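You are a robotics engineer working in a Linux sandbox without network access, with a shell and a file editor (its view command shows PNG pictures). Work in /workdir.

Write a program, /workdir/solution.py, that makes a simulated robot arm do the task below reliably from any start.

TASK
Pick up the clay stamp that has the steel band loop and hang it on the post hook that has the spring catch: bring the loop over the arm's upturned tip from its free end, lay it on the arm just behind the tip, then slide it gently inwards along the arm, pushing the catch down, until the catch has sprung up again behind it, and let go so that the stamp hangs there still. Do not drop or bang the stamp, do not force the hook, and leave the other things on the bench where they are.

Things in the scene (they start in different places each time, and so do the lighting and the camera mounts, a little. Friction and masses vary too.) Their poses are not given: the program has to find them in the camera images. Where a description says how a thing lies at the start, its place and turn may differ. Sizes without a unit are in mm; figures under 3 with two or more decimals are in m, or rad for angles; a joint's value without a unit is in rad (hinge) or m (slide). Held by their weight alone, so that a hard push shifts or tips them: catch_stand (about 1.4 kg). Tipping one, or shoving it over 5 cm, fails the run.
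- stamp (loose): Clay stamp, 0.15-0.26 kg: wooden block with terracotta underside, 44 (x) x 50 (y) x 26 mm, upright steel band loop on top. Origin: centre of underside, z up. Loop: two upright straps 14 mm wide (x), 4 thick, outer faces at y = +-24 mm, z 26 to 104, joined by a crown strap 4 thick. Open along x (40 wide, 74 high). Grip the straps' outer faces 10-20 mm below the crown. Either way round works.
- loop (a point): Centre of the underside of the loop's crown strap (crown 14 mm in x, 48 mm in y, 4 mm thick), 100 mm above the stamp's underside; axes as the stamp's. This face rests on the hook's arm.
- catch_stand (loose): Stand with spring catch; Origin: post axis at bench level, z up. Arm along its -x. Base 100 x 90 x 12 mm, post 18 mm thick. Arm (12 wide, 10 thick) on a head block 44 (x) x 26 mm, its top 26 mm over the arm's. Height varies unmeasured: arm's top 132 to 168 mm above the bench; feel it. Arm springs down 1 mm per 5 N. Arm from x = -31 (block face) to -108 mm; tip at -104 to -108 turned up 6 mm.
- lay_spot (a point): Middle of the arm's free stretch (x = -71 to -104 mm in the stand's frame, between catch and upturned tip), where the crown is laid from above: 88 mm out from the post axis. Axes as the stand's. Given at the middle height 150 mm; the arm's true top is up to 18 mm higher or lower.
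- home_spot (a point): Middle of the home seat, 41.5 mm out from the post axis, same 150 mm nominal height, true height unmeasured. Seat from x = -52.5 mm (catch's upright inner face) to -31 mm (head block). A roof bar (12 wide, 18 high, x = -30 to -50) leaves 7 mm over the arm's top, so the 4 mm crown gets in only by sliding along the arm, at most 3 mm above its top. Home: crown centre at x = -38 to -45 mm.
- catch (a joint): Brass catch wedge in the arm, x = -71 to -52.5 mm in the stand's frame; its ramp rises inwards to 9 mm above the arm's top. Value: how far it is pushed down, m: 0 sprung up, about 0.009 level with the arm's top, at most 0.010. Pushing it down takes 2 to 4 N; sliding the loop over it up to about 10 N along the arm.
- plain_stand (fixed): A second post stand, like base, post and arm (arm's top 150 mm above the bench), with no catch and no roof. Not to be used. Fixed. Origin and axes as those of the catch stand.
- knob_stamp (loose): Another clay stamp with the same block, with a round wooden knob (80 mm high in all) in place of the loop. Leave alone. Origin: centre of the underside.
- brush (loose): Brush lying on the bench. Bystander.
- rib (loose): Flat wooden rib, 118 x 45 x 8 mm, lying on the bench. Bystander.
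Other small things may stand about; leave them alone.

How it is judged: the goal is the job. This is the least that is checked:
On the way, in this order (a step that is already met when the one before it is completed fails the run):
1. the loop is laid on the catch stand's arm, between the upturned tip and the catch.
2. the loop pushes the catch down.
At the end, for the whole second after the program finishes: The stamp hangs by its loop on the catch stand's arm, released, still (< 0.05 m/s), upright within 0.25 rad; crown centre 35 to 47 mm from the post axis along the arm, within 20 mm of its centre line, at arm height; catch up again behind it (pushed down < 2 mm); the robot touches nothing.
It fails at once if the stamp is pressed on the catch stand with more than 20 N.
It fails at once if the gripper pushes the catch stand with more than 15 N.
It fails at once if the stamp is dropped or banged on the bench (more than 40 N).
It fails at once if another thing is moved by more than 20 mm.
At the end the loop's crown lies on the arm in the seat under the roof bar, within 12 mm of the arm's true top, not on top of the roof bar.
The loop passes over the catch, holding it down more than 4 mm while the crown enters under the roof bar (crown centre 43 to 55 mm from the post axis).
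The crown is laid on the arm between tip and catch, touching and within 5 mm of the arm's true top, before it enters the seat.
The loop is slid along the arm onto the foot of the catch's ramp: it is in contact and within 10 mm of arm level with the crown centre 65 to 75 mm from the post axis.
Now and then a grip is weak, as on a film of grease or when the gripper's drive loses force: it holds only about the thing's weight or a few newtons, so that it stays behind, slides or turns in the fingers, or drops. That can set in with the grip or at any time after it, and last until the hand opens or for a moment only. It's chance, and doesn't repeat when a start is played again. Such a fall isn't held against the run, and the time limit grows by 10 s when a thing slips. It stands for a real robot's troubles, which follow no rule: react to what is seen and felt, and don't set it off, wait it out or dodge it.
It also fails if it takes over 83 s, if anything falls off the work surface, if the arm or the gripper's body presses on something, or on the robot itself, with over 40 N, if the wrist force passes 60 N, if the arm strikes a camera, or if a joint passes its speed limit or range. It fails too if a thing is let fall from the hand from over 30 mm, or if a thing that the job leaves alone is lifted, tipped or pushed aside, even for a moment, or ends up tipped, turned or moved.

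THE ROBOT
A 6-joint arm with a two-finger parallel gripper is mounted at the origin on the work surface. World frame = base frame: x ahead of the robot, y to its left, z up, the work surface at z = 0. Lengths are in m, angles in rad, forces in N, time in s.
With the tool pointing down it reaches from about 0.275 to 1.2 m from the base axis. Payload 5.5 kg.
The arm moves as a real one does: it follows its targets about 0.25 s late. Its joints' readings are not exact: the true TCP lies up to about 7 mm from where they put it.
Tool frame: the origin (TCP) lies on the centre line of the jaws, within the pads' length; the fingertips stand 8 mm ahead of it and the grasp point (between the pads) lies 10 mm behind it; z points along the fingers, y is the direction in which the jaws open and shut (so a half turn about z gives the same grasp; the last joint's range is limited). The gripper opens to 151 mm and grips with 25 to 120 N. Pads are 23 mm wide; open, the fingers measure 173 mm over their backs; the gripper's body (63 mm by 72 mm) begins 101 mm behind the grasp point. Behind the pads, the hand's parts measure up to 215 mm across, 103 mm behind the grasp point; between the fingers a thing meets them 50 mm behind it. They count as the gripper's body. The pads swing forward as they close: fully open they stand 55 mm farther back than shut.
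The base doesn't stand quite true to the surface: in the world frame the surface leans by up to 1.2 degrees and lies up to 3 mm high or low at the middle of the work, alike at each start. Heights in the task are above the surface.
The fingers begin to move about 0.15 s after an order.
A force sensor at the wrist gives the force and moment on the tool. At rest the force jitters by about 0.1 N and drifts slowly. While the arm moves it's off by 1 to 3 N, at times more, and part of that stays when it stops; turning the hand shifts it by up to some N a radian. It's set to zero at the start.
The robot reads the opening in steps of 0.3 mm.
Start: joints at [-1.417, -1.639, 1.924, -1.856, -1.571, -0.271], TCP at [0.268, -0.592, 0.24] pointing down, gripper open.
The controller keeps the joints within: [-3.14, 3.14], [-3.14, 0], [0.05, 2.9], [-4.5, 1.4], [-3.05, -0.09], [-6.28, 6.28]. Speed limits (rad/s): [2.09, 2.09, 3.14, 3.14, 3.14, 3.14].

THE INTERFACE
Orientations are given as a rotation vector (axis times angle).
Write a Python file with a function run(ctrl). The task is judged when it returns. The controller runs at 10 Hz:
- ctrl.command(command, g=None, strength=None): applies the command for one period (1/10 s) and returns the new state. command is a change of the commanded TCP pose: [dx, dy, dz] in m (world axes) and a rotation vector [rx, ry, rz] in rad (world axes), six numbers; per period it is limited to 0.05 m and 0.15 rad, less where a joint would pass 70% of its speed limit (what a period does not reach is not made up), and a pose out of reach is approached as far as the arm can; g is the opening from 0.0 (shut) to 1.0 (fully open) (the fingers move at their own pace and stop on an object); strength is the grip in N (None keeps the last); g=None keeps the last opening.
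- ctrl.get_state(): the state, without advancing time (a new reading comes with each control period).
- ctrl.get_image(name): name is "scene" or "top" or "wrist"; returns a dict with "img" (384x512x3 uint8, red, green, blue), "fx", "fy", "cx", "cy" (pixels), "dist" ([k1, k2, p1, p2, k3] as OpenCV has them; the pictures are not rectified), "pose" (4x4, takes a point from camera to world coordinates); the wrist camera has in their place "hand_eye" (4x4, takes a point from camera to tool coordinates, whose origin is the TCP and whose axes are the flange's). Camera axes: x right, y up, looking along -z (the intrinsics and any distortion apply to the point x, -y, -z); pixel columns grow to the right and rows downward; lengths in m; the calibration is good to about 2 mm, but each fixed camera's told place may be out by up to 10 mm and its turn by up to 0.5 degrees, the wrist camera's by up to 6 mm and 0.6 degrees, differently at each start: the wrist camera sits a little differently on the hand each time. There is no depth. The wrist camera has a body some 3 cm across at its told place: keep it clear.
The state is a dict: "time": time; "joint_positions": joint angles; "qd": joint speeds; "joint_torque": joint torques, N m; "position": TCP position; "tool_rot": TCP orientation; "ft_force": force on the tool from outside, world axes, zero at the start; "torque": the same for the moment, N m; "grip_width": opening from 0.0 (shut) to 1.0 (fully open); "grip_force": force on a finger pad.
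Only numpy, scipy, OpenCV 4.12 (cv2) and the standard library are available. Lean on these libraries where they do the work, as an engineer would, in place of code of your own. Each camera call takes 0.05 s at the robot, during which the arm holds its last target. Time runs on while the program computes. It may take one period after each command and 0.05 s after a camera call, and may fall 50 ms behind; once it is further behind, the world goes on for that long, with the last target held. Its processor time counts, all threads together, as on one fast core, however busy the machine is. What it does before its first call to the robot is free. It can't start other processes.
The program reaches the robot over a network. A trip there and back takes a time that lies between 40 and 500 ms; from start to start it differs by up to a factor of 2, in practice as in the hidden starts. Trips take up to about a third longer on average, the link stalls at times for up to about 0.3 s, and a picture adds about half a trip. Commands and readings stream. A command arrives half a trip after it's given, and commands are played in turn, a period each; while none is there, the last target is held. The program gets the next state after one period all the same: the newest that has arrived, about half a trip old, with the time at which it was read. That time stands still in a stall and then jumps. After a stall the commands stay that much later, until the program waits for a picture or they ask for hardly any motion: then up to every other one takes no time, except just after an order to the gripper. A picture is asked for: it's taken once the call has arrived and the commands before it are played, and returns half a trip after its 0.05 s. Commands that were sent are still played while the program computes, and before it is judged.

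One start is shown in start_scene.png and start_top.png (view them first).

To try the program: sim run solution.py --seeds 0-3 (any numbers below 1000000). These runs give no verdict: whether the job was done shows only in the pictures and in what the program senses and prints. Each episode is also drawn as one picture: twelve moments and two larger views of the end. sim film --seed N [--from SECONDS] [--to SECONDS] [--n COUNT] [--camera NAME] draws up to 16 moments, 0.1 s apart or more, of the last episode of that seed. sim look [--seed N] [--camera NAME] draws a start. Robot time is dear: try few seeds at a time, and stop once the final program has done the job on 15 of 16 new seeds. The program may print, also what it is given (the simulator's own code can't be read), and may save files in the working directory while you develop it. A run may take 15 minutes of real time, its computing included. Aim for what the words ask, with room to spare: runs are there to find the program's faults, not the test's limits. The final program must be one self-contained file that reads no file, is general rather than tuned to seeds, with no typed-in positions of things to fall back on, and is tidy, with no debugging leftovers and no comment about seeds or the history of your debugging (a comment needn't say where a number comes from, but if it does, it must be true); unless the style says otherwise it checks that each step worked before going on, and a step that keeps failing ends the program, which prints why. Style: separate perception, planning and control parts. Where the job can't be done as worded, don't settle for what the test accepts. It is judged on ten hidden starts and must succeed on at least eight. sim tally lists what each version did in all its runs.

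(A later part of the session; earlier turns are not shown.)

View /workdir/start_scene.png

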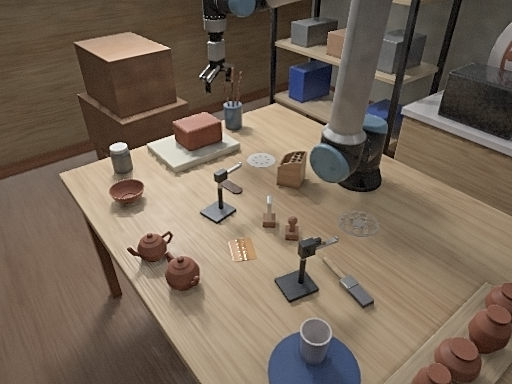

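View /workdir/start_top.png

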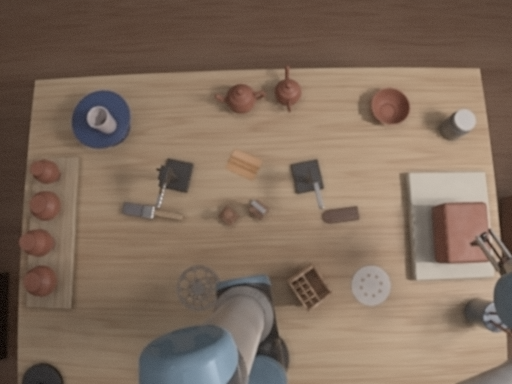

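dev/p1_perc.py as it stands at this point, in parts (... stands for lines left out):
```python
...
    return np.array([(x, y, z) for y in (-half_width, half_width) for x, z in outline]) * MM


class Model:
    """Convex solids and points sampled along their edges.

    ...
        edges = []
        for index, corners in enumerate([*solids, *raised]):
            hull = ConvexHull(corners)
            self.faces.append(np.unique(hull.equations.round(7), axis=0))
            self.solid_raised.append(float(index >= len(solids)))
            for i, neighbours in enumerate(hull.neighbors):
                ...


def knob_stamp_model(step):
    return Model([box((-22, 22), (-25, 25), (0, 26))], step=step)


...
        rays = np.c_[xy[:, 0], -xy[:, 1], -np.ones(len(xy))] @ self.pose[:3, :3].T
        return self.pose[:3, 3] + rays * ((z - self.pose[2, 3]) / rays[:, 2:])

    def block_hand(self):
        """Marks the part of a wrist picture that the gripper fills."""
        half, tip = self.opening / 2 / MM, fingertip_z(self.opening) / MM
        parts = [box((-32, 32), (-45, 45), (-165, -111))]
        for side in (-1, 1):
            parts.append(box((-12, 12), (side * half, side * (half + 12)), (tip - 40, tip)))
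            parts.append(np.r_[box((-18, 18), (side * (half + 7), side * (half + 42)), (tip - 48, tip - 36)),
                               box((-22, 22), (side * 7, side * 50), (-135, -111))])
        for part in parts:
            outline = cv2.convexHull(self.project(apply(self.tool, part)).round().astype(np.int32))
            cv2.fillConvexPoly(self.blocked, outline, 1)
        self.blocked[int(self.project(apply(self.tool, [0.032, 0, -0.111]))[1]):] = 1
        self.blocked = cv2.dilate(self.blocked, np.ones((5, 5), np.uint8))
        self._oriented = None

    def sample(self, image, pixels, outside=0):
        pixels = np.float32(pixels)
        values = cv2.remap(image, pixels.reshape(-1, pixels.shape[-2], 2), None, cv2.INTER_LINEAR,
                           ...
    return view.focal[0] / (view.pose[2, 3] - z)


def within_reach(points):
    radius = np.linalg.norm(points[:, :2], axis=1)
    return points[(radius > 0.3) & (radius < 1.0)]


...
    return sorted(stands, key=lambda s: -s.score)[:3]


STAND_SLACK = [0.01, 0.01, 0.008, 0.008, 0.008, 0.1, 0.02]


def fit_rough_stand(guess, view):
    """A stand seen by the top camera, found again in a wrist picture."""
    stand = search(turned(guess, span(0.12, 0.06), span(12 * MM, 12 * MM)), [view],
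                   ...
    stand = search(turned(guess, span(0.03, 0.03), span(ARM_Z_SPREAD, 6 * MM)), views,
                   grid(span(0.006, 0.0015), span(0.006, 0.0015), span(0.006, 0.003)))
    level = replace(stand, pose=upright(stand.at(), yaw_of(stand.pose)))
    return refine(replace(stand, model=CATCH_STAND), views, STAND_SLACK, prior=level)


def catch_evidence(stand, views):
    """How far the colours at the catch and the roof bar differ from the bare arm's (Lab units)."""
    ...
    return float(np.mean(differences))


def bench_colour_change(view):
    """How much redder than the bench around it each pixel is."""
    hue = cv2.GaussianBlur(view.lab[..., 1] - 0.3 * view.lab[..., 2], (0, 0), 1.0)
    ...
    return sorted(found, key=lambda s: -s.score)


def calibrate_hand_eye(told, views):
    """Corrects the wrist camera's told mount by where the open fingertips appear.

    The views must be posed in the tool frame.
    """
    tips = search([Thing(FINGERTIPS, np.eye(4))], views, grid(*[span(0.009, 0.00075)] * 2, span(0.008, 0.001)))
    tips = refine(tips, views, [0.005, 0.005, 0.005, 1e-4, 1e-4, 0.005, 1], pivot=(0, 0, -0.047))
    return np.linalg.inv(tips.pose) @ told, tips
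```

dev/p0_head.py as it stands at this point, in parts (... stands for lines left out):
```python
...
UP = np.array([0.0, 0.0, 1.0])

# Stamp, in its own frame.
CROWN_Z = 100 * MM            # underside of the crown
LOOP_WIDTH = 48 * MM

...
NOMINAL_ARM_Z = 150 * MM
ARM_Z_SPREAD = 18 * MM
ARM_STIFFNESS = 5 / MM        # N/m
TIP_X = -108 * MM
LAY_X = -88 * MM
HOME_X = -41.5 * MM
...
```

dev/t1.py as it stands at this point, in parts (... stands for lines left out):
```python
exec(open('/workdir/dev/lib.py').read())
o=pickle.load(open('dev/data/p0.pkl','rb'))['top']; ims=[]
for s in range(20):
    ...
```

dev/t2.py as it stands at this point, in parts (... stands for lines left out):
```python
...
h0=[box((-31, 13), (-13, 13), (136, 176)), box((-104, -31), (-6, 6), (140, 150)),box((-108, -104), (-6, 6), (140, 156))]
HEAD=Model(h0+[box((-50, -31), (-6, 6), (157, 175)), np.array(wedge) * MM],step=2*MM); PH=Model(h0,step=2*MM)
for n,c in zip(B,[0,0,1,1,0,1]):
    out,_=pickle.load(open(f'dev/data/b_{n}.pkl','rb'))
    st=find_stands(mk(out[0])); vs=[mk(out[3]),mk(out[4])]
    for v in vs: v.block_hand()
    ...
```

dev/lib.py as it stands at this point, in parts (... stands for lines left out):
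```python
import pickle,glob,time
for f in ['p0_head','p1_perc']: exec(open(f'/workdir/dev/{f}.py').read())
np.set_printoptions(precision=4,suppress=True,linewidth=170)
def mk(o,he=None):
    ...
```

```bash
cd /workdir; python3 - <<'E'
s=open('dev/p1_perc.py').read()
a=s.index('    def block_hand(self):'); b=s.index('    def sample(self')
s=s[:a]+'''    def block_hand(self):
        """Marks the part of a wrist picture that the gripper fills."""
        for part in finger_parts(self.opening):
            outline = cv2.convexHull(self.project(apply(self.tool, part)).round().astype(np.int32))
            cv2.fillConvexPoly(self.blocked, outline, 1)
        palm_row = self.project(apply(self.tool, [0.017, 0, -0.12]))[1]
        self.blocked[int(palm_row):] = 1
        self.blocked = cv2.dilate(self.blocked, np.ones((3, 3), np.uint8))
        if self._oriented is not None:
            self._oriented *= 1 - self.blocked

'''+s[b:]
s=s.replace('''class Model:''','''def finger_parts(opening):
    """Corners of the pads and their links in the tool frame, one array per convex part."""
    half, tip = opening / 2 / MM, fingertip_z(opening) / MM
    parts = [box((-12, 12), (half, half + 11), (tip - 38, tip)),
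             np.r_[box((-12, 12), (half + 7, half + 20), (tip - 44, tip - 36)),
                   box((-12, 12), (7, 25), (-125, -115))],
             np.r_[box((-17, 17), (half + 20, half + 40), (tip - 56, tip - 46)),
                   box((-17, 17), (15, 45), (-140, -130))]]
    return [part * [1, side, 1] for part in parts for side in (-1, 1)]


def faces_of(corners):
    """Plane equations of a convex solid, positive outside."""
    return np.unique(ConvexHull(corners).equations.round(7), axis=0)


class Model:''')
s=s.replace("self.faces.append(np.unique(hull.equations.round(7), axis=0))","self.faces.append(faces_of(corners))")
s=s.replace('''    return Model([box((-22, 22), (-25, 25), (0, 26))], step=step)''','''    turns = np.arange(12) * np.pi / 6
    knob = [(15 * np.cos(t), 15 * np.sin(t), z) for t in turns for z in (64, 66)]
    return Model([box((-22, 22), (-25, 25), (0, 26)), np.array(knob) * MM], step=step)''')
a=s.index('def bench_colour_change'); b=s.index('def calibrate_hand_eye')
s=s[:a]+'''def brownness(view):
    """1 on the stamps' wood, which is darker and redder than the bench; 0 on the bench and on steel."""
    lightness, a, b = cv2.split(cv2.GaussianBlur(view.lab, (0, 0), 1.0))
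    redness = (a - 0.15 * b) / (lightness + 16)
    bench = float(np.median(redness[view.blocked == 0][::7]))
    return ((redness - bench) / 0.06).clip(0, 1) * (b > 4) * (1 - view.blocked)


def mean_over(thing, view, image, points):
    """Mean of an image over points given in the thing's frame."""
    return float(view.sample(image, view.project(apply(thing.pose, points))).mean())


CROWN_TOP = grid([0], span(18 * MM, 4.5 * MM), [104 * MM])
BLOCK_TOP = grid(span(17 * MM, 8.5 * MM), span(18 * MM, 9 * MM), [26 * MM])
ON_BENCH_SLACK = [0.005, 0.005, 0.003, 0.003, 0.003, 0.1, 1]


def standing_at(model, spots, view, bench_z):
    """Fits a model standing on the bench near each spot, at any turn."""
    shifts = grid(*[span(0.016, 1.3 / pixels_per_metre(view, bench_z))] * 2)
    for spot in spots:
        guess = Thing(model, upright([*spot[:2], bench_z], 0))
        thing = search(turned(guess, np.arange(15) * np.pi / 15), [view], shifts)
        yield refine(thing, [view], ON_BENCH_SLACK)


def distinct(things):
    """The things by falling score, without repeats of one place."""
    kept = []
    for thing in sorted(things, key=lambda t: -t.score):
        if all(np.linalg.norm(thing.at() - other.at()) > 0.03 for other in kept):
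            kept.append(thing)
    return kept


def find_stamps(view, bench_z):
    """Candidates for the upright loop stamp in a wrist picture: a grey crown over a brown block."""
    grey, brown, crown_z = greyness(view), brownness(view), bench_z + 104 * MM
    size = 0.02 * pixels_per_metre(view, crown_z)
    pixels = peaks(blobs(grey, size), size, 80)
    spots = view.on_plane(pixels, crown_z)
    below = view.project(spots - 78 * MM * UP)
    promise = view.sample(blobs(grey, size), pixels) * (0.1 + view.sample(blobs(brown, 2 * size), below))
    found = []
    for stamp in standing_at(ROUGH_STAMP, within_reach(spots[np.argsort(-promise)])[:6], view, bench_z):
        colours = mean_over(stamp, view, grey, CROWN_TOP) * (0.3 + mean_over(stamp, view, brown, BLOCK_TOP))
        found.append(replace(stamp, model=STAMP, score=stamp.score * min(1.0, colours / 0.6)))
    return distinct(found)


def find_knob_stamps(view, bench_z):
    """Everything in a wrist picture that may be the knob stamp."""
    brown, z = brownness(view), bench_z + 35 * MM
    size = 0.05 * pixels_per_metre(view, z)
    spots = within_reach(view.on_plane(peaks(blobs(brown, size), 0.7 * size, 30), z))
    return distinct(standing_at(KNOB_STAMP, spots[:8], view, bench_z))


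def fit_standing_stamp(guess, views, others, reach):
    """The stamp on the bench, from close pictures."""
    stamp = search(turned(guess, span(0.15, 0.075)), views,
                   grid(*[span(reach, 1.5 * MM)] * 2, span(reach, 3 * MM)), others)
    level = replace(stamp, pose=upright(stamp.at(), yaw_of(stamp.pose)))
    return refine(stamp, views, [0.01, 0.01, 0.01, 0.015, 0.015, 0.1, 1], others, CROWN, level)


def pitched(stamp, pitches):
    """Copies of the stamp, swung about its crown."""
    return [replace(stamp, pose=stamp.pose @ pose_of(CROWN, Rotation.from_euler("y", pitch)) @ pose_of(-CROWN))
            for pitch in pitches]


def fit_held_stamp(expected, view, others):
    """The stamp between the fingers; it is sought farther off when it is not where expected."""
    near = refine(expected, [view], [0.003, 0.002, 0.0015, 0.01, 0.02, 0.02, 1], others, CROWN)
    shifts = grid(span(18 * MM, 0.75 * MM), [0], np.arange(-30, 19, 1.5) * MM) @ expected.pose[:3, :3].T
    far = search(pitched(near, span(0.4, 0.04)), [view], shifts, others)
    far = refine(far, [view], [0.003, 0.002, 0.004, 0.01, 0.04, 0.02, 1], others, CROWN)
    return far if far.score > 1.15 * near.score else near


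def fit_hanging_stamp(stand, view):
    """The stamp hanging anywhere on the stand's arm."""
    middle = (TIP_X + HOME_X) / 2
    guess = Thing(STAMP, upright(stand.on_arm(middle) - CROWN, yaw_of(stand.pose)))
    shifts = grid(span(40 * MM, MM), span(12 * MM, MM)) @ stand.pose[:3, :3].T
    stamp = search(turned(guess, span(0.3, 0.06)), [view], shifts, [stand])
    stamp = search(pitched(stamp, span(0.3, 0.03)), [view], grid(*[span(2 * MM, 0.5 * MM)] * 2), [stand])
    return refine(stamp, [view], [0.003, 0.003, 0.0005, 0.05, 0.05, 0.05, 1], [stand], CROWN)


def track_stand(stand, view, others):
    """The stand's place on the bench, brought up to date from one close picture."""
    stand = search([stand], [view], grid(*[span(6 * MM, 0.75 * MM)] * 2), others)
    return refine(stand, [view], [0.005, 0.005, 1e-4, 0.005, 0.005, 0.02, 1e-4], others,
                  pivot=(HOME_X, 0, NOMINAL_ARM_Z + stand.lift))


def crown_on_stand(stamp, stand, view):
    """Where along and across the arm the crown lies, taking it to be at the arm's level."""
    eye, crown = (apply(np.linalg.inv(stand.pose), p) for p in (view.pose[:3, 3], stamp.at(*CROWN)))
    return (eye + (crown - eye) * (NOMINAL_ARM_Z + stand.lift - eye[2]) / (crown[2] - eye[2]))[:2]


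'''+s[b:]
s=s.replace("[:3]\n\n\nSTAND_SLACK","[:2]\n\n\nSTAND_SLACK")
s=s.replace("grid(*[span(0.009, 0.00075)] * 2, span(0.008, 0.001))","grid(*[span(0.009, 0.001)] * 2, span(0.0075, 0.0015))")
s=s.replace("return np.linalg.inv(tips.pose) @ told, tips","return np.linalg.inv(tips.pose) @ told, tips.score")
s=s.replace("    return points[(radius > 0.3) & (radius < 1.0)]","    return points[(radius > 0.3) & (radius < 0.95) & (points[:, 0] > 0.15)]").replace("def within_reach(points):\n","def within_reach(points):\n    \"\"\"The points that lie in front of the robot, where it can work with the tool pointing down.\"\"\"\n")
s+='''

class Cameras:
    """Takes pictures and places the wrist camera's in the world."""

    def __init__(self, ctrl):
        self.ctrl = ctrl
        self.hand_eye = None

    def top(self):
        shot = self.ctrl.get_image("top")
        return View(shot, np.asarray(shot["pose"]))

    def wrist(self):
        """A wrist picture taken with the arm at rest, posed by the best known mount."""
        for _ in range(4):
            shot, state = self.ctrl.get_image("wrist"), self.ctrl.get_state()
            if np.abs(state["qd"]).max() < 0.015:
                break
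        if self.hand_eye is None:
            self.hand_eye = np.asarray(shot["hand_eye"])
        tool = tool_pose(state)
        return View(shot, tool @ self.hand_eye, tool, state["grip_width"] * MAX_OPENING)

    def look(self):
        view = self.wrist()
        view.block_hand()
        return view

    def calibrate(self, views):
        """Corrects the mount from pictures of the open hand, and poses these pictures anew."""
        for view in views:
            view.pose = self.hand_eye
        self.hand_eye, score = calibrate_hand_eye(self.hand_eye, views)
        if score < 0.35:
            raise StepFailed("the fingertips were not found in the wrist pictures")
        for view in views:
            view.pose = view.tool @ self.hand_eye
            view.block_hand()


'''
open('dev/p1_perc.py','w').write(s)
s=open('dev/p0_head.py').read()
s=s.replace("CROWN_Z = 100 * MM            # underside of the crown","CROWN = np.array([0, 0, 100]) * MM      # centre of the crown's underside")
s=s.replace("TIP_X = -108 * MM","TIP_X = -110 * MM")
open('dev/p0_head.py','w').write(s)
E
cat > dev/p2_plan.py <<'E'
# ======================================================================================
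# Planning
# ======================================================================================

POINT_DOWN = pose_of([0, 0, 0], Rotation.from_euler("x", np.pi))
GRIP_POINT = np.array([0, 0, 87]) * MM       # in the stamp's frame, 13 mm below the crown
GRASP_POINT = np.array([0, 0, -12]) * MM     # in the tool frame, between the pads
APPROACH_OPENING = 66 * MM
SAFE_Z = 0.23                # the fingertips clear the stands with the TCP at this height
PREGRASP_BACK = 60 * MM
CARRY_LIFT = 40 * MM         # low, so that a stamp that slips has not far to fall
STAGING_X = TIP_X - 30 * MM
OVER_TIP = 18 * MM           # crown above the arm's top while it passes the upturned tip


def looking_down(position, yaw, tilt=0.0):
    """Tool pose with the camera on the side that `yaw` points to, tilted to look that way."""
    return pose_of(position, Rotation.from_euler("ZY", [yaw, -tilt])) @ POINT_DOWN


def survey_pose(centre):
    """Where the wrist camera overlooks the bench around a point."""
    yaw = np.arctan2(centre[1], centre[0])
    return looking_down(apply(upright([*centre[:2], 0], yaw), [-0.06, 0, 0.42]), yaw, 0.08)


def survey_centres(stands):
    """The middle between the stands' tips first, then the bench around it."""
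    middle = np.mean([stand.at(-0.07) for stand in stands], axis=0)
    return within_reach(middle + np.array([[0, 0, 0], [-0.14, 0, 0], [-0.07, 0.25, 0], [-0.07, -0.25, 0]]))


def stand_viewpoints(stand, tool):
    """A stereo pair of tool poses over a stand, the nearer first."""
    poses = [looking_down(stand.at(-0.115, y, 0.23), yaw_of(stand.pose)) for y in (-0.045, 0.08)]
    for pose in poses:
        pose[:3, 3] -= 0.035 * pose[:3, 1] * -1
    return sorted(poses, key=lambda pose: np.linalg.norm(pose[:3, 3] - tool[:3, 3]))


def stamp_viewpoint(stamp, grip):
    """A high view of the stamp that makes a stereo pair with the one before the grip."""
    yaw = yaw_of(grip)
    return looking_down(apply(upright([*stamp.at()[:2], 0], yaw), [-0.07, 0.06, SAFE_Z]), yaw)


def backed_off(tool, distance):
    return tool @ pose_of([0, 0, -distance])


def at_height(tool, z):
    return moved(tool, (z - tool[2, 3]) * UP)


def between(start, end, share):
    turn = Rotation.from_matrix(end[:3, :3] @ start[:3, :3].T).as_rotvec()
    rotation = Rotation.from_rotvec(turn * share) * Rotation.from_matrix(start[:3, :3])
    return pose_of(start[:3, 3] + share * (end[:3, 3] - start[:3, 3]), rotation)


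def separation(start, end):
    """Distance and angle between two poses."""
    return (np.linalg.norm(end[:3, 3] - start[:3, 3]),
            Rotation.from_matrix(end[:3, :3] @ start[:3, :3].T).magnitude())


def obstacle_points(stands, knob_stamps):
    post = grid([-0.009, 0.009], [-0.009, 0.009], np.arange(0.01, 0.14, 0.01))
    screw = grid([0], [0.03], [0.14, 0.16, 0.18])
    knob_top = grid(*[span(0.012, 0.012)] * 2, [0.045, 0.08])
    clouds = [apply(s.pose, np.r_[s.model.lifted(s.lift), post, screw]) for s in stands]
    clouds += [apply(k.pose, np.r_[k.model.points, knob_top]) for k in knob_stamps]
    return np.concatenate(clouds)


class Hand:
    """The gripper's shape, with the stamp if it is held, for keeping clear of obstacles."""

    def __init__(self, opening, held=None):
        parts = finger_parts(opening) + [box((-12, 12), (-25, 25), (-120, -60)),
                                         box((-32, 32), (-45, 45), (-300, -111)),
                                         box((60, 106), (-40, 6), (-237, -191))]
        if held is not None:
            parts += [apply(held, box((-22, 22), (-25, 25), (0, 26))),
                      apply(held, box((-7, 7), (-24, 24), (26, 104)))]
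        self.faces = [faces_of(part) for part in parts]

    def clearance(self, path, obstacles):
        """Least distance to the obstacle points along a path of tool poses (a lower bound)."""
        least = 0.05
        for start, end in zip(path, path[1:]):
            distance, angle = separation(start, end)
            for share in np.linspace(0, 1, 2 + int(distance / 0.012 + angle / 0.15)):
                local = apply(np.linalg.inv(between(start, end, share)), obstacles)
                local = local[(np.abs(local[:, :2]) < 0.13).all(1)]
                if len(local):
                    least = min(least, *((local @ f[:, :3].T + f[:, 3]).max(1).min() for f in self.faces))
                if least < 0:
                    return least
        return least


def grip_pose(stamp, heading, tilt=0.0):
    """Tool pose for gripping the straps, the way round that puts the camera nearest `heading`."""
    half_turn = 0.0 if np.cos(yaw_of(stamp.pose) - heading) > 0 else np.pi
    return stamp.pose @ looking_down(GRIP_POINT, half_turn, tilt) @ pose_of(-GRASP_POINT)


def plan_grip_tilt(stamp, heading, obstacles):
    """The least lean of the hand, about its closing axis, that keeps it clear of the obstacles."""
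    hand, room = Hand(APPROACH_OPENING), {}
    for tilt in (0.0, 0.2, -0.2, 0.4, -0.4, 0.6, -0.6):
        grip = grip_pose(stamp, heading, tilt)
        before = backed_off(grip, PREGRASP_BACK)
        room[tilt] = hand.clearance([at_height(before, SAFE_Z), before, grip], obstacles)
        if room[tilt] > 5 * MM:
            break
    tilt = max(room, key=room.get)
    if room[tilt] < 0:
        raise StepFailed("there is no room for the hand around the stamp")
    return tilt


def crown_at(stand, held, x, above):
    """Tool pose that holds the stamp square to the arm with its crown over the given place."""
    stamp = upright(stand.on_arm(x, above) - CROWN, yaw_of(stand.pose))
    return stamp @ np.linalg.inv(held)


def plan_carry(start, goal, held, obstacles):
    """Waypoints from the lifted stamp to the goal: low and around the obstacles if possible."""
    hand = Hand(LOOP_WIDTH, held)
    wanted = min(25 * MM, *(hand.clearance([p, p], obstacles) - 2 * MM for p in (start, goal)))
    middle = between(start, goal, 0.5)[:3, 3]
    vias = within_reach(middle + grid(span(0.2, 0.04), span(0.2, 0.04)))
    detour = sum(np.linalg.norm(vias - end[:3, 3], axis=1) for end in (start, goal))
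    paths = [[goal]]
    paths += [[pose_of(via, Rotation.from_matrix(end[:3, :3])), goal]
              for via in vias[np.argsort(detour)[:40]] for end in (goal, start)]
    for z in (start[2, 3] + 0.065, start[2, 3] + 0.19):
        paths.append([at_height(start, z), at_height(goal, z), goal])
    for path in paths:
        if hand.clearance([start, *path], obstacles) >= wanted:
            return path
    raise StepFailed("there is no clear path to the hook")


E
cat > dev/p3_ctrl.py <<'E'
# ======================================================================================
# Control
# ======================================================================================

PERIOD = 0.1
GRIP_FORCE = 60.0
# The fingers are sent only a little past the straps, so that they cannot close on the
# stand if the stamp slips out.
GRIP_OPENING = LOOP_WIDTH - 10 * MM
REST_FORCE = 2.5             # about the stamp's weight


class Slipped(Exception):
    """The stamp is not, or no longer, where the fingers should hold it."""


class Arm:
    """Streams pose targets to the robot and watches the grip and the wrist force."""

    def __init__(self, ctrl):
        self.ctrl = ctrl
        self.target = tool_pose(ctrl.get_state())
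        self.holding = False

    @property
    def state(self):
        return self.ctrl.get_state()

    @property
    def opening(self):
        return self.state["grip_width"] * MAX_OPENING

    def step(self, target, opening=None):
        """Commands one period."""
        turn = Rotation.from_matrix(target[:3, :3] @ self.target[:3, :3].T).as_rotvec()
        self.ctrl.command(np.r_[target[:3, 3] - self.target[:3, 3], turn],
                          g=None if opening is None else opening / MAX_OPENING, strength=GRIP_FORCE)
        self.target = target
        if self.holding and self.opening < LOOP_WIDTH - 4 * MM:
            raise Slipped("the stamp has left the fingers")

    def hold(self, periods):
        """Keeps the target; returns the mean wrist force meanwhile."""
        forces = []
        for _ in range(periods):
            self.step(self.target)
            forces.append(self.state["ft_force"])
        return np.mean(forces, axis=0)

    def move(self, *path, speed=0.45, limit=15.0, opening=None, settle=4):
        """Moves smoothly through the poses; backs off and gives up if the force rises by `limit`."""
        free = np.array(self.state["ft_force"])
        for goal in path:
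            start = self.target
            distance, angle = separation(start, goal)
            duration = max(1.5 * distance / speed, 1.5 * angle / 1.1, np.sqrt(4 * distance / speed / 1.5))
            for u in np.linspace(0, 1, 2 + int(duration / PERIOD))[1:]:
                self.step(between(start, goal, u * u * (3 - 2 * u)), opening)
                opening = None
                if np.linalg.norm(self.state["ft_force"] - free) > limit:
                    self.step(between(self.target, tool_pose(self.state), 1.0))
                    raise StepFailed("the hand met something in its way")
        if settle:
            self.hold(settle)

    def set_fingers(self, opening):
        """Sends the fingers to an opening and waits until they have moved and stopped."""
        self.holding = False
        widths = [self.opening]
        self.step(self.target, opening)
        for _ in range(20):
            self.hold(1)
            widths.append(self.opening)
            moved_off = abs(widths[-1] - widths[0]) > 3 * MM
            if abs(widths[-1] - opening) < MM or (moved_off and len(widths) > 3 and np.ptp(widths[-3:]) < 0.5 * MM
                                                  and widths[-1] < LOOP_WIDTH + 2 * MM and opening < LOOP_WIDTH):
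                return

    def grip(self):
        self.set_fingers(GRIP_OPENING)
        if abs(self.opening - LOOP_WIDTH) > 3 * MM:
            raise Slipped(f"the fingers closed to {self.opening / MM:.0f} mm, not on the straps")
        self.holding = True

    def wait_for_arm(self):
        """Waits until the readings, which come late, show the arm at its target."""
        for _ in range(15):
            if separation(tool_pose(self.state), self.target)[0] < 0.25 * MM:
                return
            self.hold(1)

    def touch_down(self, depth):
        """Lowers until the stamp rests on something, at most by `depth`.

        The target never leads the last reported height by more than `lead`, which bounds
        the force however late the readings come. Returns the force in free air, or None if
        nothing was met.
        """
        lead, stride, touch = 1.4 * MM, 0.35 * MM, 2.0
        self.wait_for_arm()
        free, floor, pressed = self.hold(3), self.target[2, 3] - depth, 0
        for _ in range(120):
            z, force = self.state["position"][2], self.state["ft_force"][2] - free[2]
            pressed = pressed + 1 if force > touch else 0
            if pressed >= 2 or force > 2 * touch:
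                self.step(at_height(self.target, z + (force - REST_FORCE) / ARM_STIFFNESS))
                return free
            if z < floor + 0.2 * MM:
                return None
            descent = 0.0 if pressed else stride
            self.step(at_height(self.target, max(self.target[2, 3] - descent, min(z - lead, self.target[2, 3]), floor)))
        return None

    def slide(self, shift, free):
        """Slides along the arm by `shift`; returns False, having eased off, if it takes too much force."""
        stride, lead, limit = 0.9 * MM, 6 * MM, 11.0
        length = np.linalg.norm(shift)
        direction, start, done = shift / length, self.target, 0.0
        for _ in range(150):
            force = self.state["ft_force"] - free
            reached = (self.state["position"] - start[:3, 3]) @ direction
            if np.abs([force @ direction, force[2]]).max() > limit:
                self.step(moved(start, direction * (reached - 1.5 * MM)))
                return False
            if done >= length:
                return True
            done = min(length, max(done, min(done + stride, reached + lead)))
            self.step(moved(start, direction * done))
        return False


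E
cat > dev/p4_job.py <<'E'
# ======================================================================================
# The job
# ======================================================================================

ATTEMPTS = 4
CHECK_X = -61 * MM           # on the catch, just before the crown goes under the roof bar
SEAT = (-45 * MM, -37 * MM)  # crown centres that are behind the catch
STAMP_SEEN = 0.15            # least score of a believable close fit


class Job:
    def __init__(self, ctrl):
        self.arm, self.cameras = Arm(ctrl), Cameras(ctrl)
        self.stands = []             # the catch stand first, once it is known
        self.knob_stamps = []
        self.held = None             # the stamp's pose in the tool frame

    @property
    def stand(self):
        return self.stands[0]

    def say(self, text):
        print(f"{self.arm.state['time']:5.1f} s  {text}")

    def obstacles(self, stamp):
        """Points to keep clear of; the loop stamp's own block is not taken for the knob stamp's."""
        others = [k for k in self.knob_stamps if np.linalg.norm((k.at() - stamp.at())[:2]) > 0.04]
        return obstacle_points(self.stands, others)

    def rise(self):
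        self.arm.move(at_height(self.arm.target, max(SAFE_Z, self.arm.target[2, 3])), speed=0.25, settle=0)

    # ---- finding things ---------------------------------------------------------------

    def survey(self):
        """Finds the stands and overlooks the bench between them."""
        top, at_start = self.cameras.top(), self.cameras.wrist()
        stands = find_stands(top)
        if len(stands) < 2 or stands[1].score < 0.08:
            raise StepFailed("the two stands were not found in the top picture")
        self.arm.move(survey_pose(survey_centres(stands)[0]))
        view = self.cameras.wrist()
        self.cameras.calibrate([at_start, view])
        stands = [fit_rough_stand(stand, view) for stand in stands]
        self.stands = sorted(stands, key=lambda stand: -catch_evidence(stand, [view]))
        self.say("stands " + str([(s.at().round(3), round(s.score, 2), round(catch_evidence(s, [view]))) for s in self.stands]))
        return view

    def measure_catch_stand(self):
        for _ in self.stands:
            views = []
            for pose in stand_viewpoints(self.stand, self.arm.target):
                self.arm.move(pose)
                views.append(self.cameras.look())
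            stand = fit_catch_stand(self.stand, views)
            if stand.score > 0.2 and catch_evidence(stand, views) > 12:
                self.stands[0] = stand
                self.say(f"catch stand at {stand.at().round(4)}, arm's top at z = {stand.on_arm(LAY_X)[2]:.4f}"
                         f" {stand.score:.2f} {catch_evidence(stand, views):.0f} {Rotation.from_matrix(stand.pose[:3,:3]).as_euler('xyz',degrees=True).round(2)}")
                return
            self.stands.reverse()
        raise StepFailed("neither stand shows a catch")

    def overviews(self, centres):
        for centre in centres:
            self.arm.move(survey_pose(centre))
            yield self.cameras.look()

    def find_on_bench(self, overviews):
        """Finds the stamp on the bench and brings the open hand just above it."""
        bench_z, heading = self.stand.at()[2], yaw_of(self.stand.pose)
        for overview in overviews:
            candidates = [c for c in find_stamps(overview, bench_z)[:2] if c.score > 0.1]
            if candidates and not self.knob_stamps:
                knobs = find_knob_stamps(overview, bench_z)
                self.say("knobs " + str([(k.at().round(3), round(k.score, 2)) for k in knobs]))
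                self.knob_stamps = [k for k in knobs if k.score > 0.22]
            self.say("stamps " + str([(k.at().round(3), round(k.score, 2)) for k in candidates]))
            for stamp in candidates:
                self.arm.move(stamp_viewpoint(stamp, grip_pose(stamp, heading)), opening=APPROACH_OPENING)
                high = self.cameras.look()
                stamp = fit_standing_stamp(stamp, [high, overview], self.stands, 9 * MM)
                self.say(f"high {stamp.at().round(4)} {stamp.score:.2f}")
                if stamp.score < STAMP_SEEN:
                    continue
                heading = yaw_of(grip_pose(stamp, heading))
                tilt = plan_grip_tilt(stamp, heading, self.obstacles(stamp))
                before = backed_off(grip_pose(stamp, heading, tilt), PREGRASP_BACK)
                self.arm.move(at_height(before, SAFE_Z), before, speed=0.3)
                stamp = fit_standing_stamp(stamp, [high, self.cameras.look()], self.stands, 6 * MM)
                if stamp.score >= STAMP_SEEN:
                    self.say(f"stamp at {stamp.at().round(4)} {stamp.score:.2f} tilt {tilt} {Rotation.from_matrix(stamp.pose[:3,:3]).as_euler('xyz',degrees=True).round(2)}")
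                    stamp = replace(stamp, pose=upright(stamp.at(*CROWN) - CROWN, yaw_of(stamp.pose)))
                    return stamp, grip_pose(stamp, heading, tilt)
                self.rise()
        raise StepFailed("no upright loop stamp was found on the bench")

    def find_on_arm(self):
        """The stamp and its crown's place along the arm if it hangs there, else None."""
        view = self.cameras.look()
        self.stands[0] = track_stand(self.stand, view, [])
        stamp = fit_hanging_stamp(self.stand, view)
        x, y = crown_on_stand(stamp, self.stand, view)
        self.say(f"hanging {x/MM:.1f} {y/MM:.1f} {stamp.score:.2f} {Rotation.from_matrix(stamp.pose[:3,:3]).as_euler('xyz',degrees=True).round(2)}")
        return (stamp, x) if stamp.score >= STAMP_SEEN else None

    def check_hold(self, at_stand=True):
        """Measures the held stamp again; returns how far it has shifted in the fingers, and the picture."""
        view = self.cameras.look()
        expected = Thing(STAMP, view.tool @ self.held)
        if at_stand:
            self.stands[0] = track_stand(self.stand, view, [expected])
        stamp = fit_held_stamp(expected, view, self.stands)
        if stamp.score < STAMP_SEEN or self.arm.opening < LOOP_WIDTH - 4 * MM:
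            raise Slipped("the stamp is not seen between the fingers")
        self.held = np.linalg.inv(view.tool) @ stamp.pose
        shift = max(np.linalg.norm(stamp.at(*p) - expected.at(*p)) for p in (CROWN, CROWN / 2))
        crown = crown_on_stand(stamp, self.stand, view)
        self.say(f"held {(apply(self.held, CROWN)/MM).round(1)} {Rotation.from_matrix((POINT_DOWN@self.held)[:3,:3]).as_euler('xyz',degrees=True).round(1)} s {stamp.score:.2f} shift {shift/MM:.1f} crown {(crown/MM).round(1)} stand {(self.stand.on_arm(LAY_X)/MM).round(1)} {self.stand.score:.2f} grip {self.arm.state['grip_force']:.1f} {self.arm.opening/MM:.1f}")
        return shift, crown

    # ---- handling the stamp -----------------------------------------------------------

    def grip(self, stamp, grip):
        self.arm.move(backed_off(grip, 35 * MM), grip, speed=0.1, limit=8.0, settle=1)
        if stamp.pose[:3, 0] @ grip[:3, 0] < 0:
            stamp = turned(stamp, [np.pi])[0]
        self.held = np.linalg.inv(grip) @ stamp.pose
        self.arm.grip()

    def lift(self):
        """Lifts the stamp off the bench; puts it back if it slides in the fingers."""
        on_bench, underside = self.arm.target, (self.arm.target @ self.held)[2, 3]
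        self.arm.move(moved(on_bench, CARRY_LIFT * UP), speed=0.1)
        if self.check_hold(at_stand=False)[0] > 4 * MM:
            height = (self.arm.target @ self.held)[2, 3] - underside
            self.arm.move(moved(self.arm.target, -max(0.0, height - 2 * MM) * UP), speed=0.05)
            raise Slipped("the stamp slid in the fingers when lifted")

    def thread(self):
        """Carries the stamp to the hook and brings the loop over the tip; says if it has slid meanwhile."""
        staging = crown_at(self.stand, self.held, STAGING_X, OVER_TIP)
        obstacles = self.obstacles(Thing(STAMP, self.arm.target @ self.held))
        path = plan_carry(self.arm.target, staging, self.held, obstacles)
        self.say(f"path {[p[:3,3].round(3) for p in path]}")
        self.arm.move(*path, speed=0.22)
        slid = self.check_hold()[0] > 3 * MM
        self.arm.move(*(crown_at(self.stand, self.held, x, OVER_TIP) for x in (STAGING_X, LAY_X)),
                      speed=0.07, limit=7.0, settle=0)
        return slid

    def lay(self):
        """Lays the crown on the arm's free stretch; returns the force reading in free air."""
        self.arm.move(crown_at(self.stand, self.held, LAY_X, 4 * MM), speed=0.04, limit=7.0, settle=0)
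        expected_z = self.arm.target[2, 3] - 4 * MM
        free = self.arm.touch_down(12 * MM)
        if free is None:
            raise Slipped("the crown did not meet the arm")
        self.arm.hold(3)
        self.say(f"crown laid on the arm, {(self.arm.target[2, 3] - expected_z) / MM:+.1f} mm from the seen height")
        return free

    def slide_home(self, free, slid):
        """Slides the crown over the catch, looking on the way that it comes along."""
        shift, (x, y) = self.check_hold()
        if slid or shift > 3 * MM or abs(apply(self.held, CROWN)[2] + 25 * MM) > 6 * MM:
            raise Slipped("the stamp does not sit right in the fingers")
        along = self.stand.pose[:3, 0]
        for goal in (CHECK_X, HOME_X):
            smooth = self.arm.slide(along * (goal - x), free)
            self.arm.hold(4)
            shift, (x, y) = self.check_hold()
            if x > SEAT[0] + MM:
                return
            if not smooth or shift > 2 * MM:
                if x < SEAT[0] - 2 * MM:
                    self.arm.slide(along * (LAY_X - x), free)
                    self.arm.hold(3)
                raise Slipped("the crown stayed behind at the catch")

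    def let_go(self):
        self.arm.set_fingers(APPROACH_OPENING + 4 * MM)
        self.arm.move(backed_off(self.arm.target, PREGRASP_BACK), speed=0.12, limit=8.0)

    # ---- the whole job ----------------------------------------------------------------

    def run(self):
        overviews = itertools.chain([self.survey()], self.overviews(survey_centres(self.stands)[1:]))
        self.measure_catch_stand()
        hanging = None
        for _ in range(ATTEMPTS):
            at_hook = hanging is not None
            try:
                if hanging:
                    stamp, x = hanging
                    self.grip(stamp, grip_pose(stamp, yaw_of(self.stand.pose)))
                    self.arm.move(moved(self.arm.target, self.stand.pose[:3, 0] * (LAY_X - x) + 1.0 * MM * UP), speed=0.02, limit=10.0, settle=0)
                    slid = False
                else:
                    self.grip(*self.find_on_bench(overviews))
                    self.lift()
                    at_hook = True
                    slid = self.thread()
                self.slide_home(self.lay(), slid)
            except Slipped as trouble:
                self.say(f"{trouble}; gripping anew")
            self.let_go()
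            hanging = self.find_on_arm() if at_hook else None
            if hanging and SEAT[0] - MM < hanging[1] < SEAT[1]:
                self.say(f"done: the stamp hangs behind the catch, {-hanging[1] / MM:.1f} mm from the post axis")
                return
            if not hanging:
                self.rise()
                overviews = self.overviews([self.arm.target[:3, 3], *survey_centres(self.stands)])
        raise StepFailed(f"the stamp was not home after {ATTEMPTS} attempts")


def run(ctrl):
    try:
        Job(ctrl).run()
    except StepFailed as reason:
        print(f"stopped: {reason}")
E
cat > dev/p9_rec.py <<'E'


_run = run
class _Rec:
    def __init__(s, c): s.c=c; s.shots=[]; s.log=[]
    def get_state(s): return s.c.get_state()
    def command(s, cmd, g=None, strength=None):
        r=s.c.command(cmd,g=g,strength=strength); s.log.append(dict(r,cmd=np.array(cmd),g=g)); return r
    def get_image(s,n):
        im=s.c.get_image(n); s.shots.append(dict(im,name=n,state=s.c.get_state())); return im
def run(ctrl):
    import pickle, traceback, glob
    np.set_printoptions(suppress=True)
    r=_Rec(ctrl)
    try: _run(r)
    except Exception: print(traceback.format_exc())
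    n='%.4f'%r.shots[0]['pose'][0,3]; n+='_%d'%len(glob.glob('/workdir/dev/data/r_%s*'%n)); print('rec',n)
    pickle.dump((r.shots,r.log),open('/workdir/dev/data/r_%s.pkl'%n,'wb'))
E
cat > dev/build.sh <<'E'
cd /workdir/dev; cat p0_head.py p1_perc.py p2_plan.py p3_ctrl.py p4_job.py > ../solution.py; cat ../solution.py p9_rec.py > rec.py
E
python3 - <<'E'
s=open('/workdir/dev/p2_plan.py').read()
s=s.replace('''for y in (-0.045, 0.08)]
    for pose in poses:
        pose[:3, 3] -= 0.035 * pose[:3, 1] * -1
''','''for y in (-0.075, 0.045)]
''').replace("[-0.07, 0.06, SAFE_Z]","[-0.07, -0.07, SAFE_Z]")
open('/workdir/dev/p2_plan.py','w').write(s)
E
sed -i "s/\['p0_head','p1_perc'\]/['p0_head','p1_perc','p2_plan','p3_ctrl','p4_job']/" dev/lib.py
cat > dev/t4.py <<'E'
exec(open('/workdir/dev/lib.py').read())
ims=[]
for n in B+['a']:
    out,_=pickle.load(open(f'dev/data/b_{n}.pkl' if n!='a' else 'dev/data/a_385.623.pkl','rb'))
    if n=='a': out=out[1:3]+out[4:]
    he=out[1]['hand_eye']; vs=[mk(o) for o in out[1:3]]
    for v in vs: v.pose=he
    he2,sc=calibrate_hand_eye(he,vs)
    v=mk(out[2],he2); v.block_hand()
    t0=time.time(); f=find_stamps(v,-0.003); print(n,sc,[(s.at().round(3),round(s.score,2)) for s in f[:3]],time.time()-t0)
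    t0=time.time(); k=find_knob_stamps(v,-0.003); print('   ',[(s.at().round(3),round(s.score,2)) for s in k[:5]],time.time()-t0)
    ims.append(draw(v,f[:1]+k[:3],S=2)[100:620])
    if n=='a':
        v=mk(out[4],he2); v.block_hand(); ims.append(draw(v,[],S=2)[200:720])
sheet(ims,2)
E
OMP_NUM_THREADS=1 python3 dev/t4.py
```

View /workdir/dev/v.png

```text
0.3054 0.6822847893386969 [(array([ 0.484, -0.004, -0.003]), np.float64(0.41)), (array([ 0.476, -0.363, -0.003]), np.float64(0.18)), (array([ 0.616, -0.323, -0.003]), np.float64(0.15))] 0.14133214950561523
    [(array([ 0.496,  0.084, -0.003]), np.float64(0.24)), (array([ 0.798, -0.403, -0.003]), np.float64(0.17)), (array([ 0.743, -0.371, -0.003]), np.float64(0.16)), (array([ 0.479, -0.004, -0.003]), np.float64(0.16)), (array([ 0.793,  0.006, -0.003]), np.float64(0.13))] 0.11186027526855469
0.3154 0.7654417027442367 [(array([ 0.56 ,  0.011, -0.003]), np.float64(0.44)), (array([ 0.572,  0.211, -0.003]), np.float64(0.11)), (array([ 0.523,  0.352, -0.003]), np.float64(0.09))] 0.14735054969787598
    [(array([ 0.56 ,  0.01 , -0.003]), np.float64(0.27)), (array([ 0.599,  0.679, -0.004]), np.float64(0.16)), (array([ 0.856, -0.045, -0.003]), np.float64(0.15)), (array([ 0.501,  0.775, -0.003]), np.float64(0.13)), (array([ 0.823,  0.074, -0.003]), np.float64(0.12))] 0.11692523956298828
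0.3409 0.7445135387250851 [(array([ 0.669,  0.121, -0.003]), np.float64(0.15)), (array([ 0.468,  0.733, -0.003]), np.float64(0.12)), (array([ 0.689,  0.166, -0.003]), np.float64(0.1))] 0.1530914306640625
    [(array([ 0.326,  0.891, -0.003]), np.float64(0.36)), (array([ 0.448,  0.071, -0.003]), np.float64(0.26)), (array([ 0.591,  0.681, -0.003]), np.float64(0.21)), (array([ 0.599, -0.163, -0.003]), np.float64(0.19)), (array([ 0.786, -0.115, -0.003]), np.float64(0.17))] 0.13485503196716309
0.2991 0.6822382133695449 [(array([ 0.464,  0.161, -0.003]), np.float64(0.32)), (array([ 0.4  , -0.065, -0.003]), np.float64(0.15)), (array([ 0.568,  0.141, -0.003]), np.float64(0.15))] 0.24390244483947754
    [(array([ 0.367,  0.68 , -0.003]), np.float64(0.46)), (array([ 0.46 , -0.372, -0.003]), np.float64(0.37)), (array([ 0.812, -0.39 , -0.003]), np.float64(0.2)), (array([ 0.888, -0.188, -0.003]), np.float64(0.2)), (array([ 0.516, -0.067, -0.003]), np.float64(0.18))] 0.12572860717773438
0.3374 0.6350633753141968 [(array([ 0.514,  0.194, -0.003]), np.float64(0.36)), (array([ 0.606, -0.279, -0.003]), np.float64(0.16)), (array([ 0.597,  0.231, -0.003]), np.float64(0.11))] 0.25379109382629395
    [(array([ 0.37 ,  0.705, -0.003]), np.float64(0.32)), (array([ 0.514, -0.113, -0.003]), np.float64(0.22)), (array([ 0.477, -0.357, -0.003]), np.float64(0.22)), (array([ 0.512,  0.19 , -0.003]), np.float64(0.21))] 0.20791864395141602
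0.3186 0.7040370640432352 [(array([ 0.581, -0.18 , -0.003]), np.float64(0.4)), (array([ 0.688, -0.262, -0.003]), np.float64(0.11)), (array([ 0.586, -0.273, -0.003]), np.float64(0.08))] 0.21934819221496582
    [(array([ 0.517, -0.289, -0.003]), np.float64(0.35)), (array([ 0.759, -0.36 , -0.003]), np.float64(0.23)), (array([ 0.598,  0.671, -0.003]), np.float64(0.2)), (array([ 0.595, -0.156, -0.003]), np.float64(0.19)), (array([ 0.464,  0.08 , -0.003]), np.float64(0.19))] 0.16772747039794922
a 0.6576013980829168 [(array([ 0.548, -0.068, -0.003]), np.float64(0.42)), (array([ 0.605,  0.146, -0.003]), np.float64(0.18)), (array([ 0.571,  0.241, -0.003]), np.float64(0.18))] 0.2340700626373291
    [(array([ 0.549, -0.068, -0.003]), np.float64(0.21)), (array([ 0.618,  0.136, -0.003]), np.float64(0.15)), (array([ 0.475,  0.067, -0.003]), np.float64(0.15)), (array([ 0.493, -0.358, -0.003]), np.float64(0.15)), (array([ 0.26 , -0.16 , -0.003]), np.float64(0.13))] 0.20431184768676758
```

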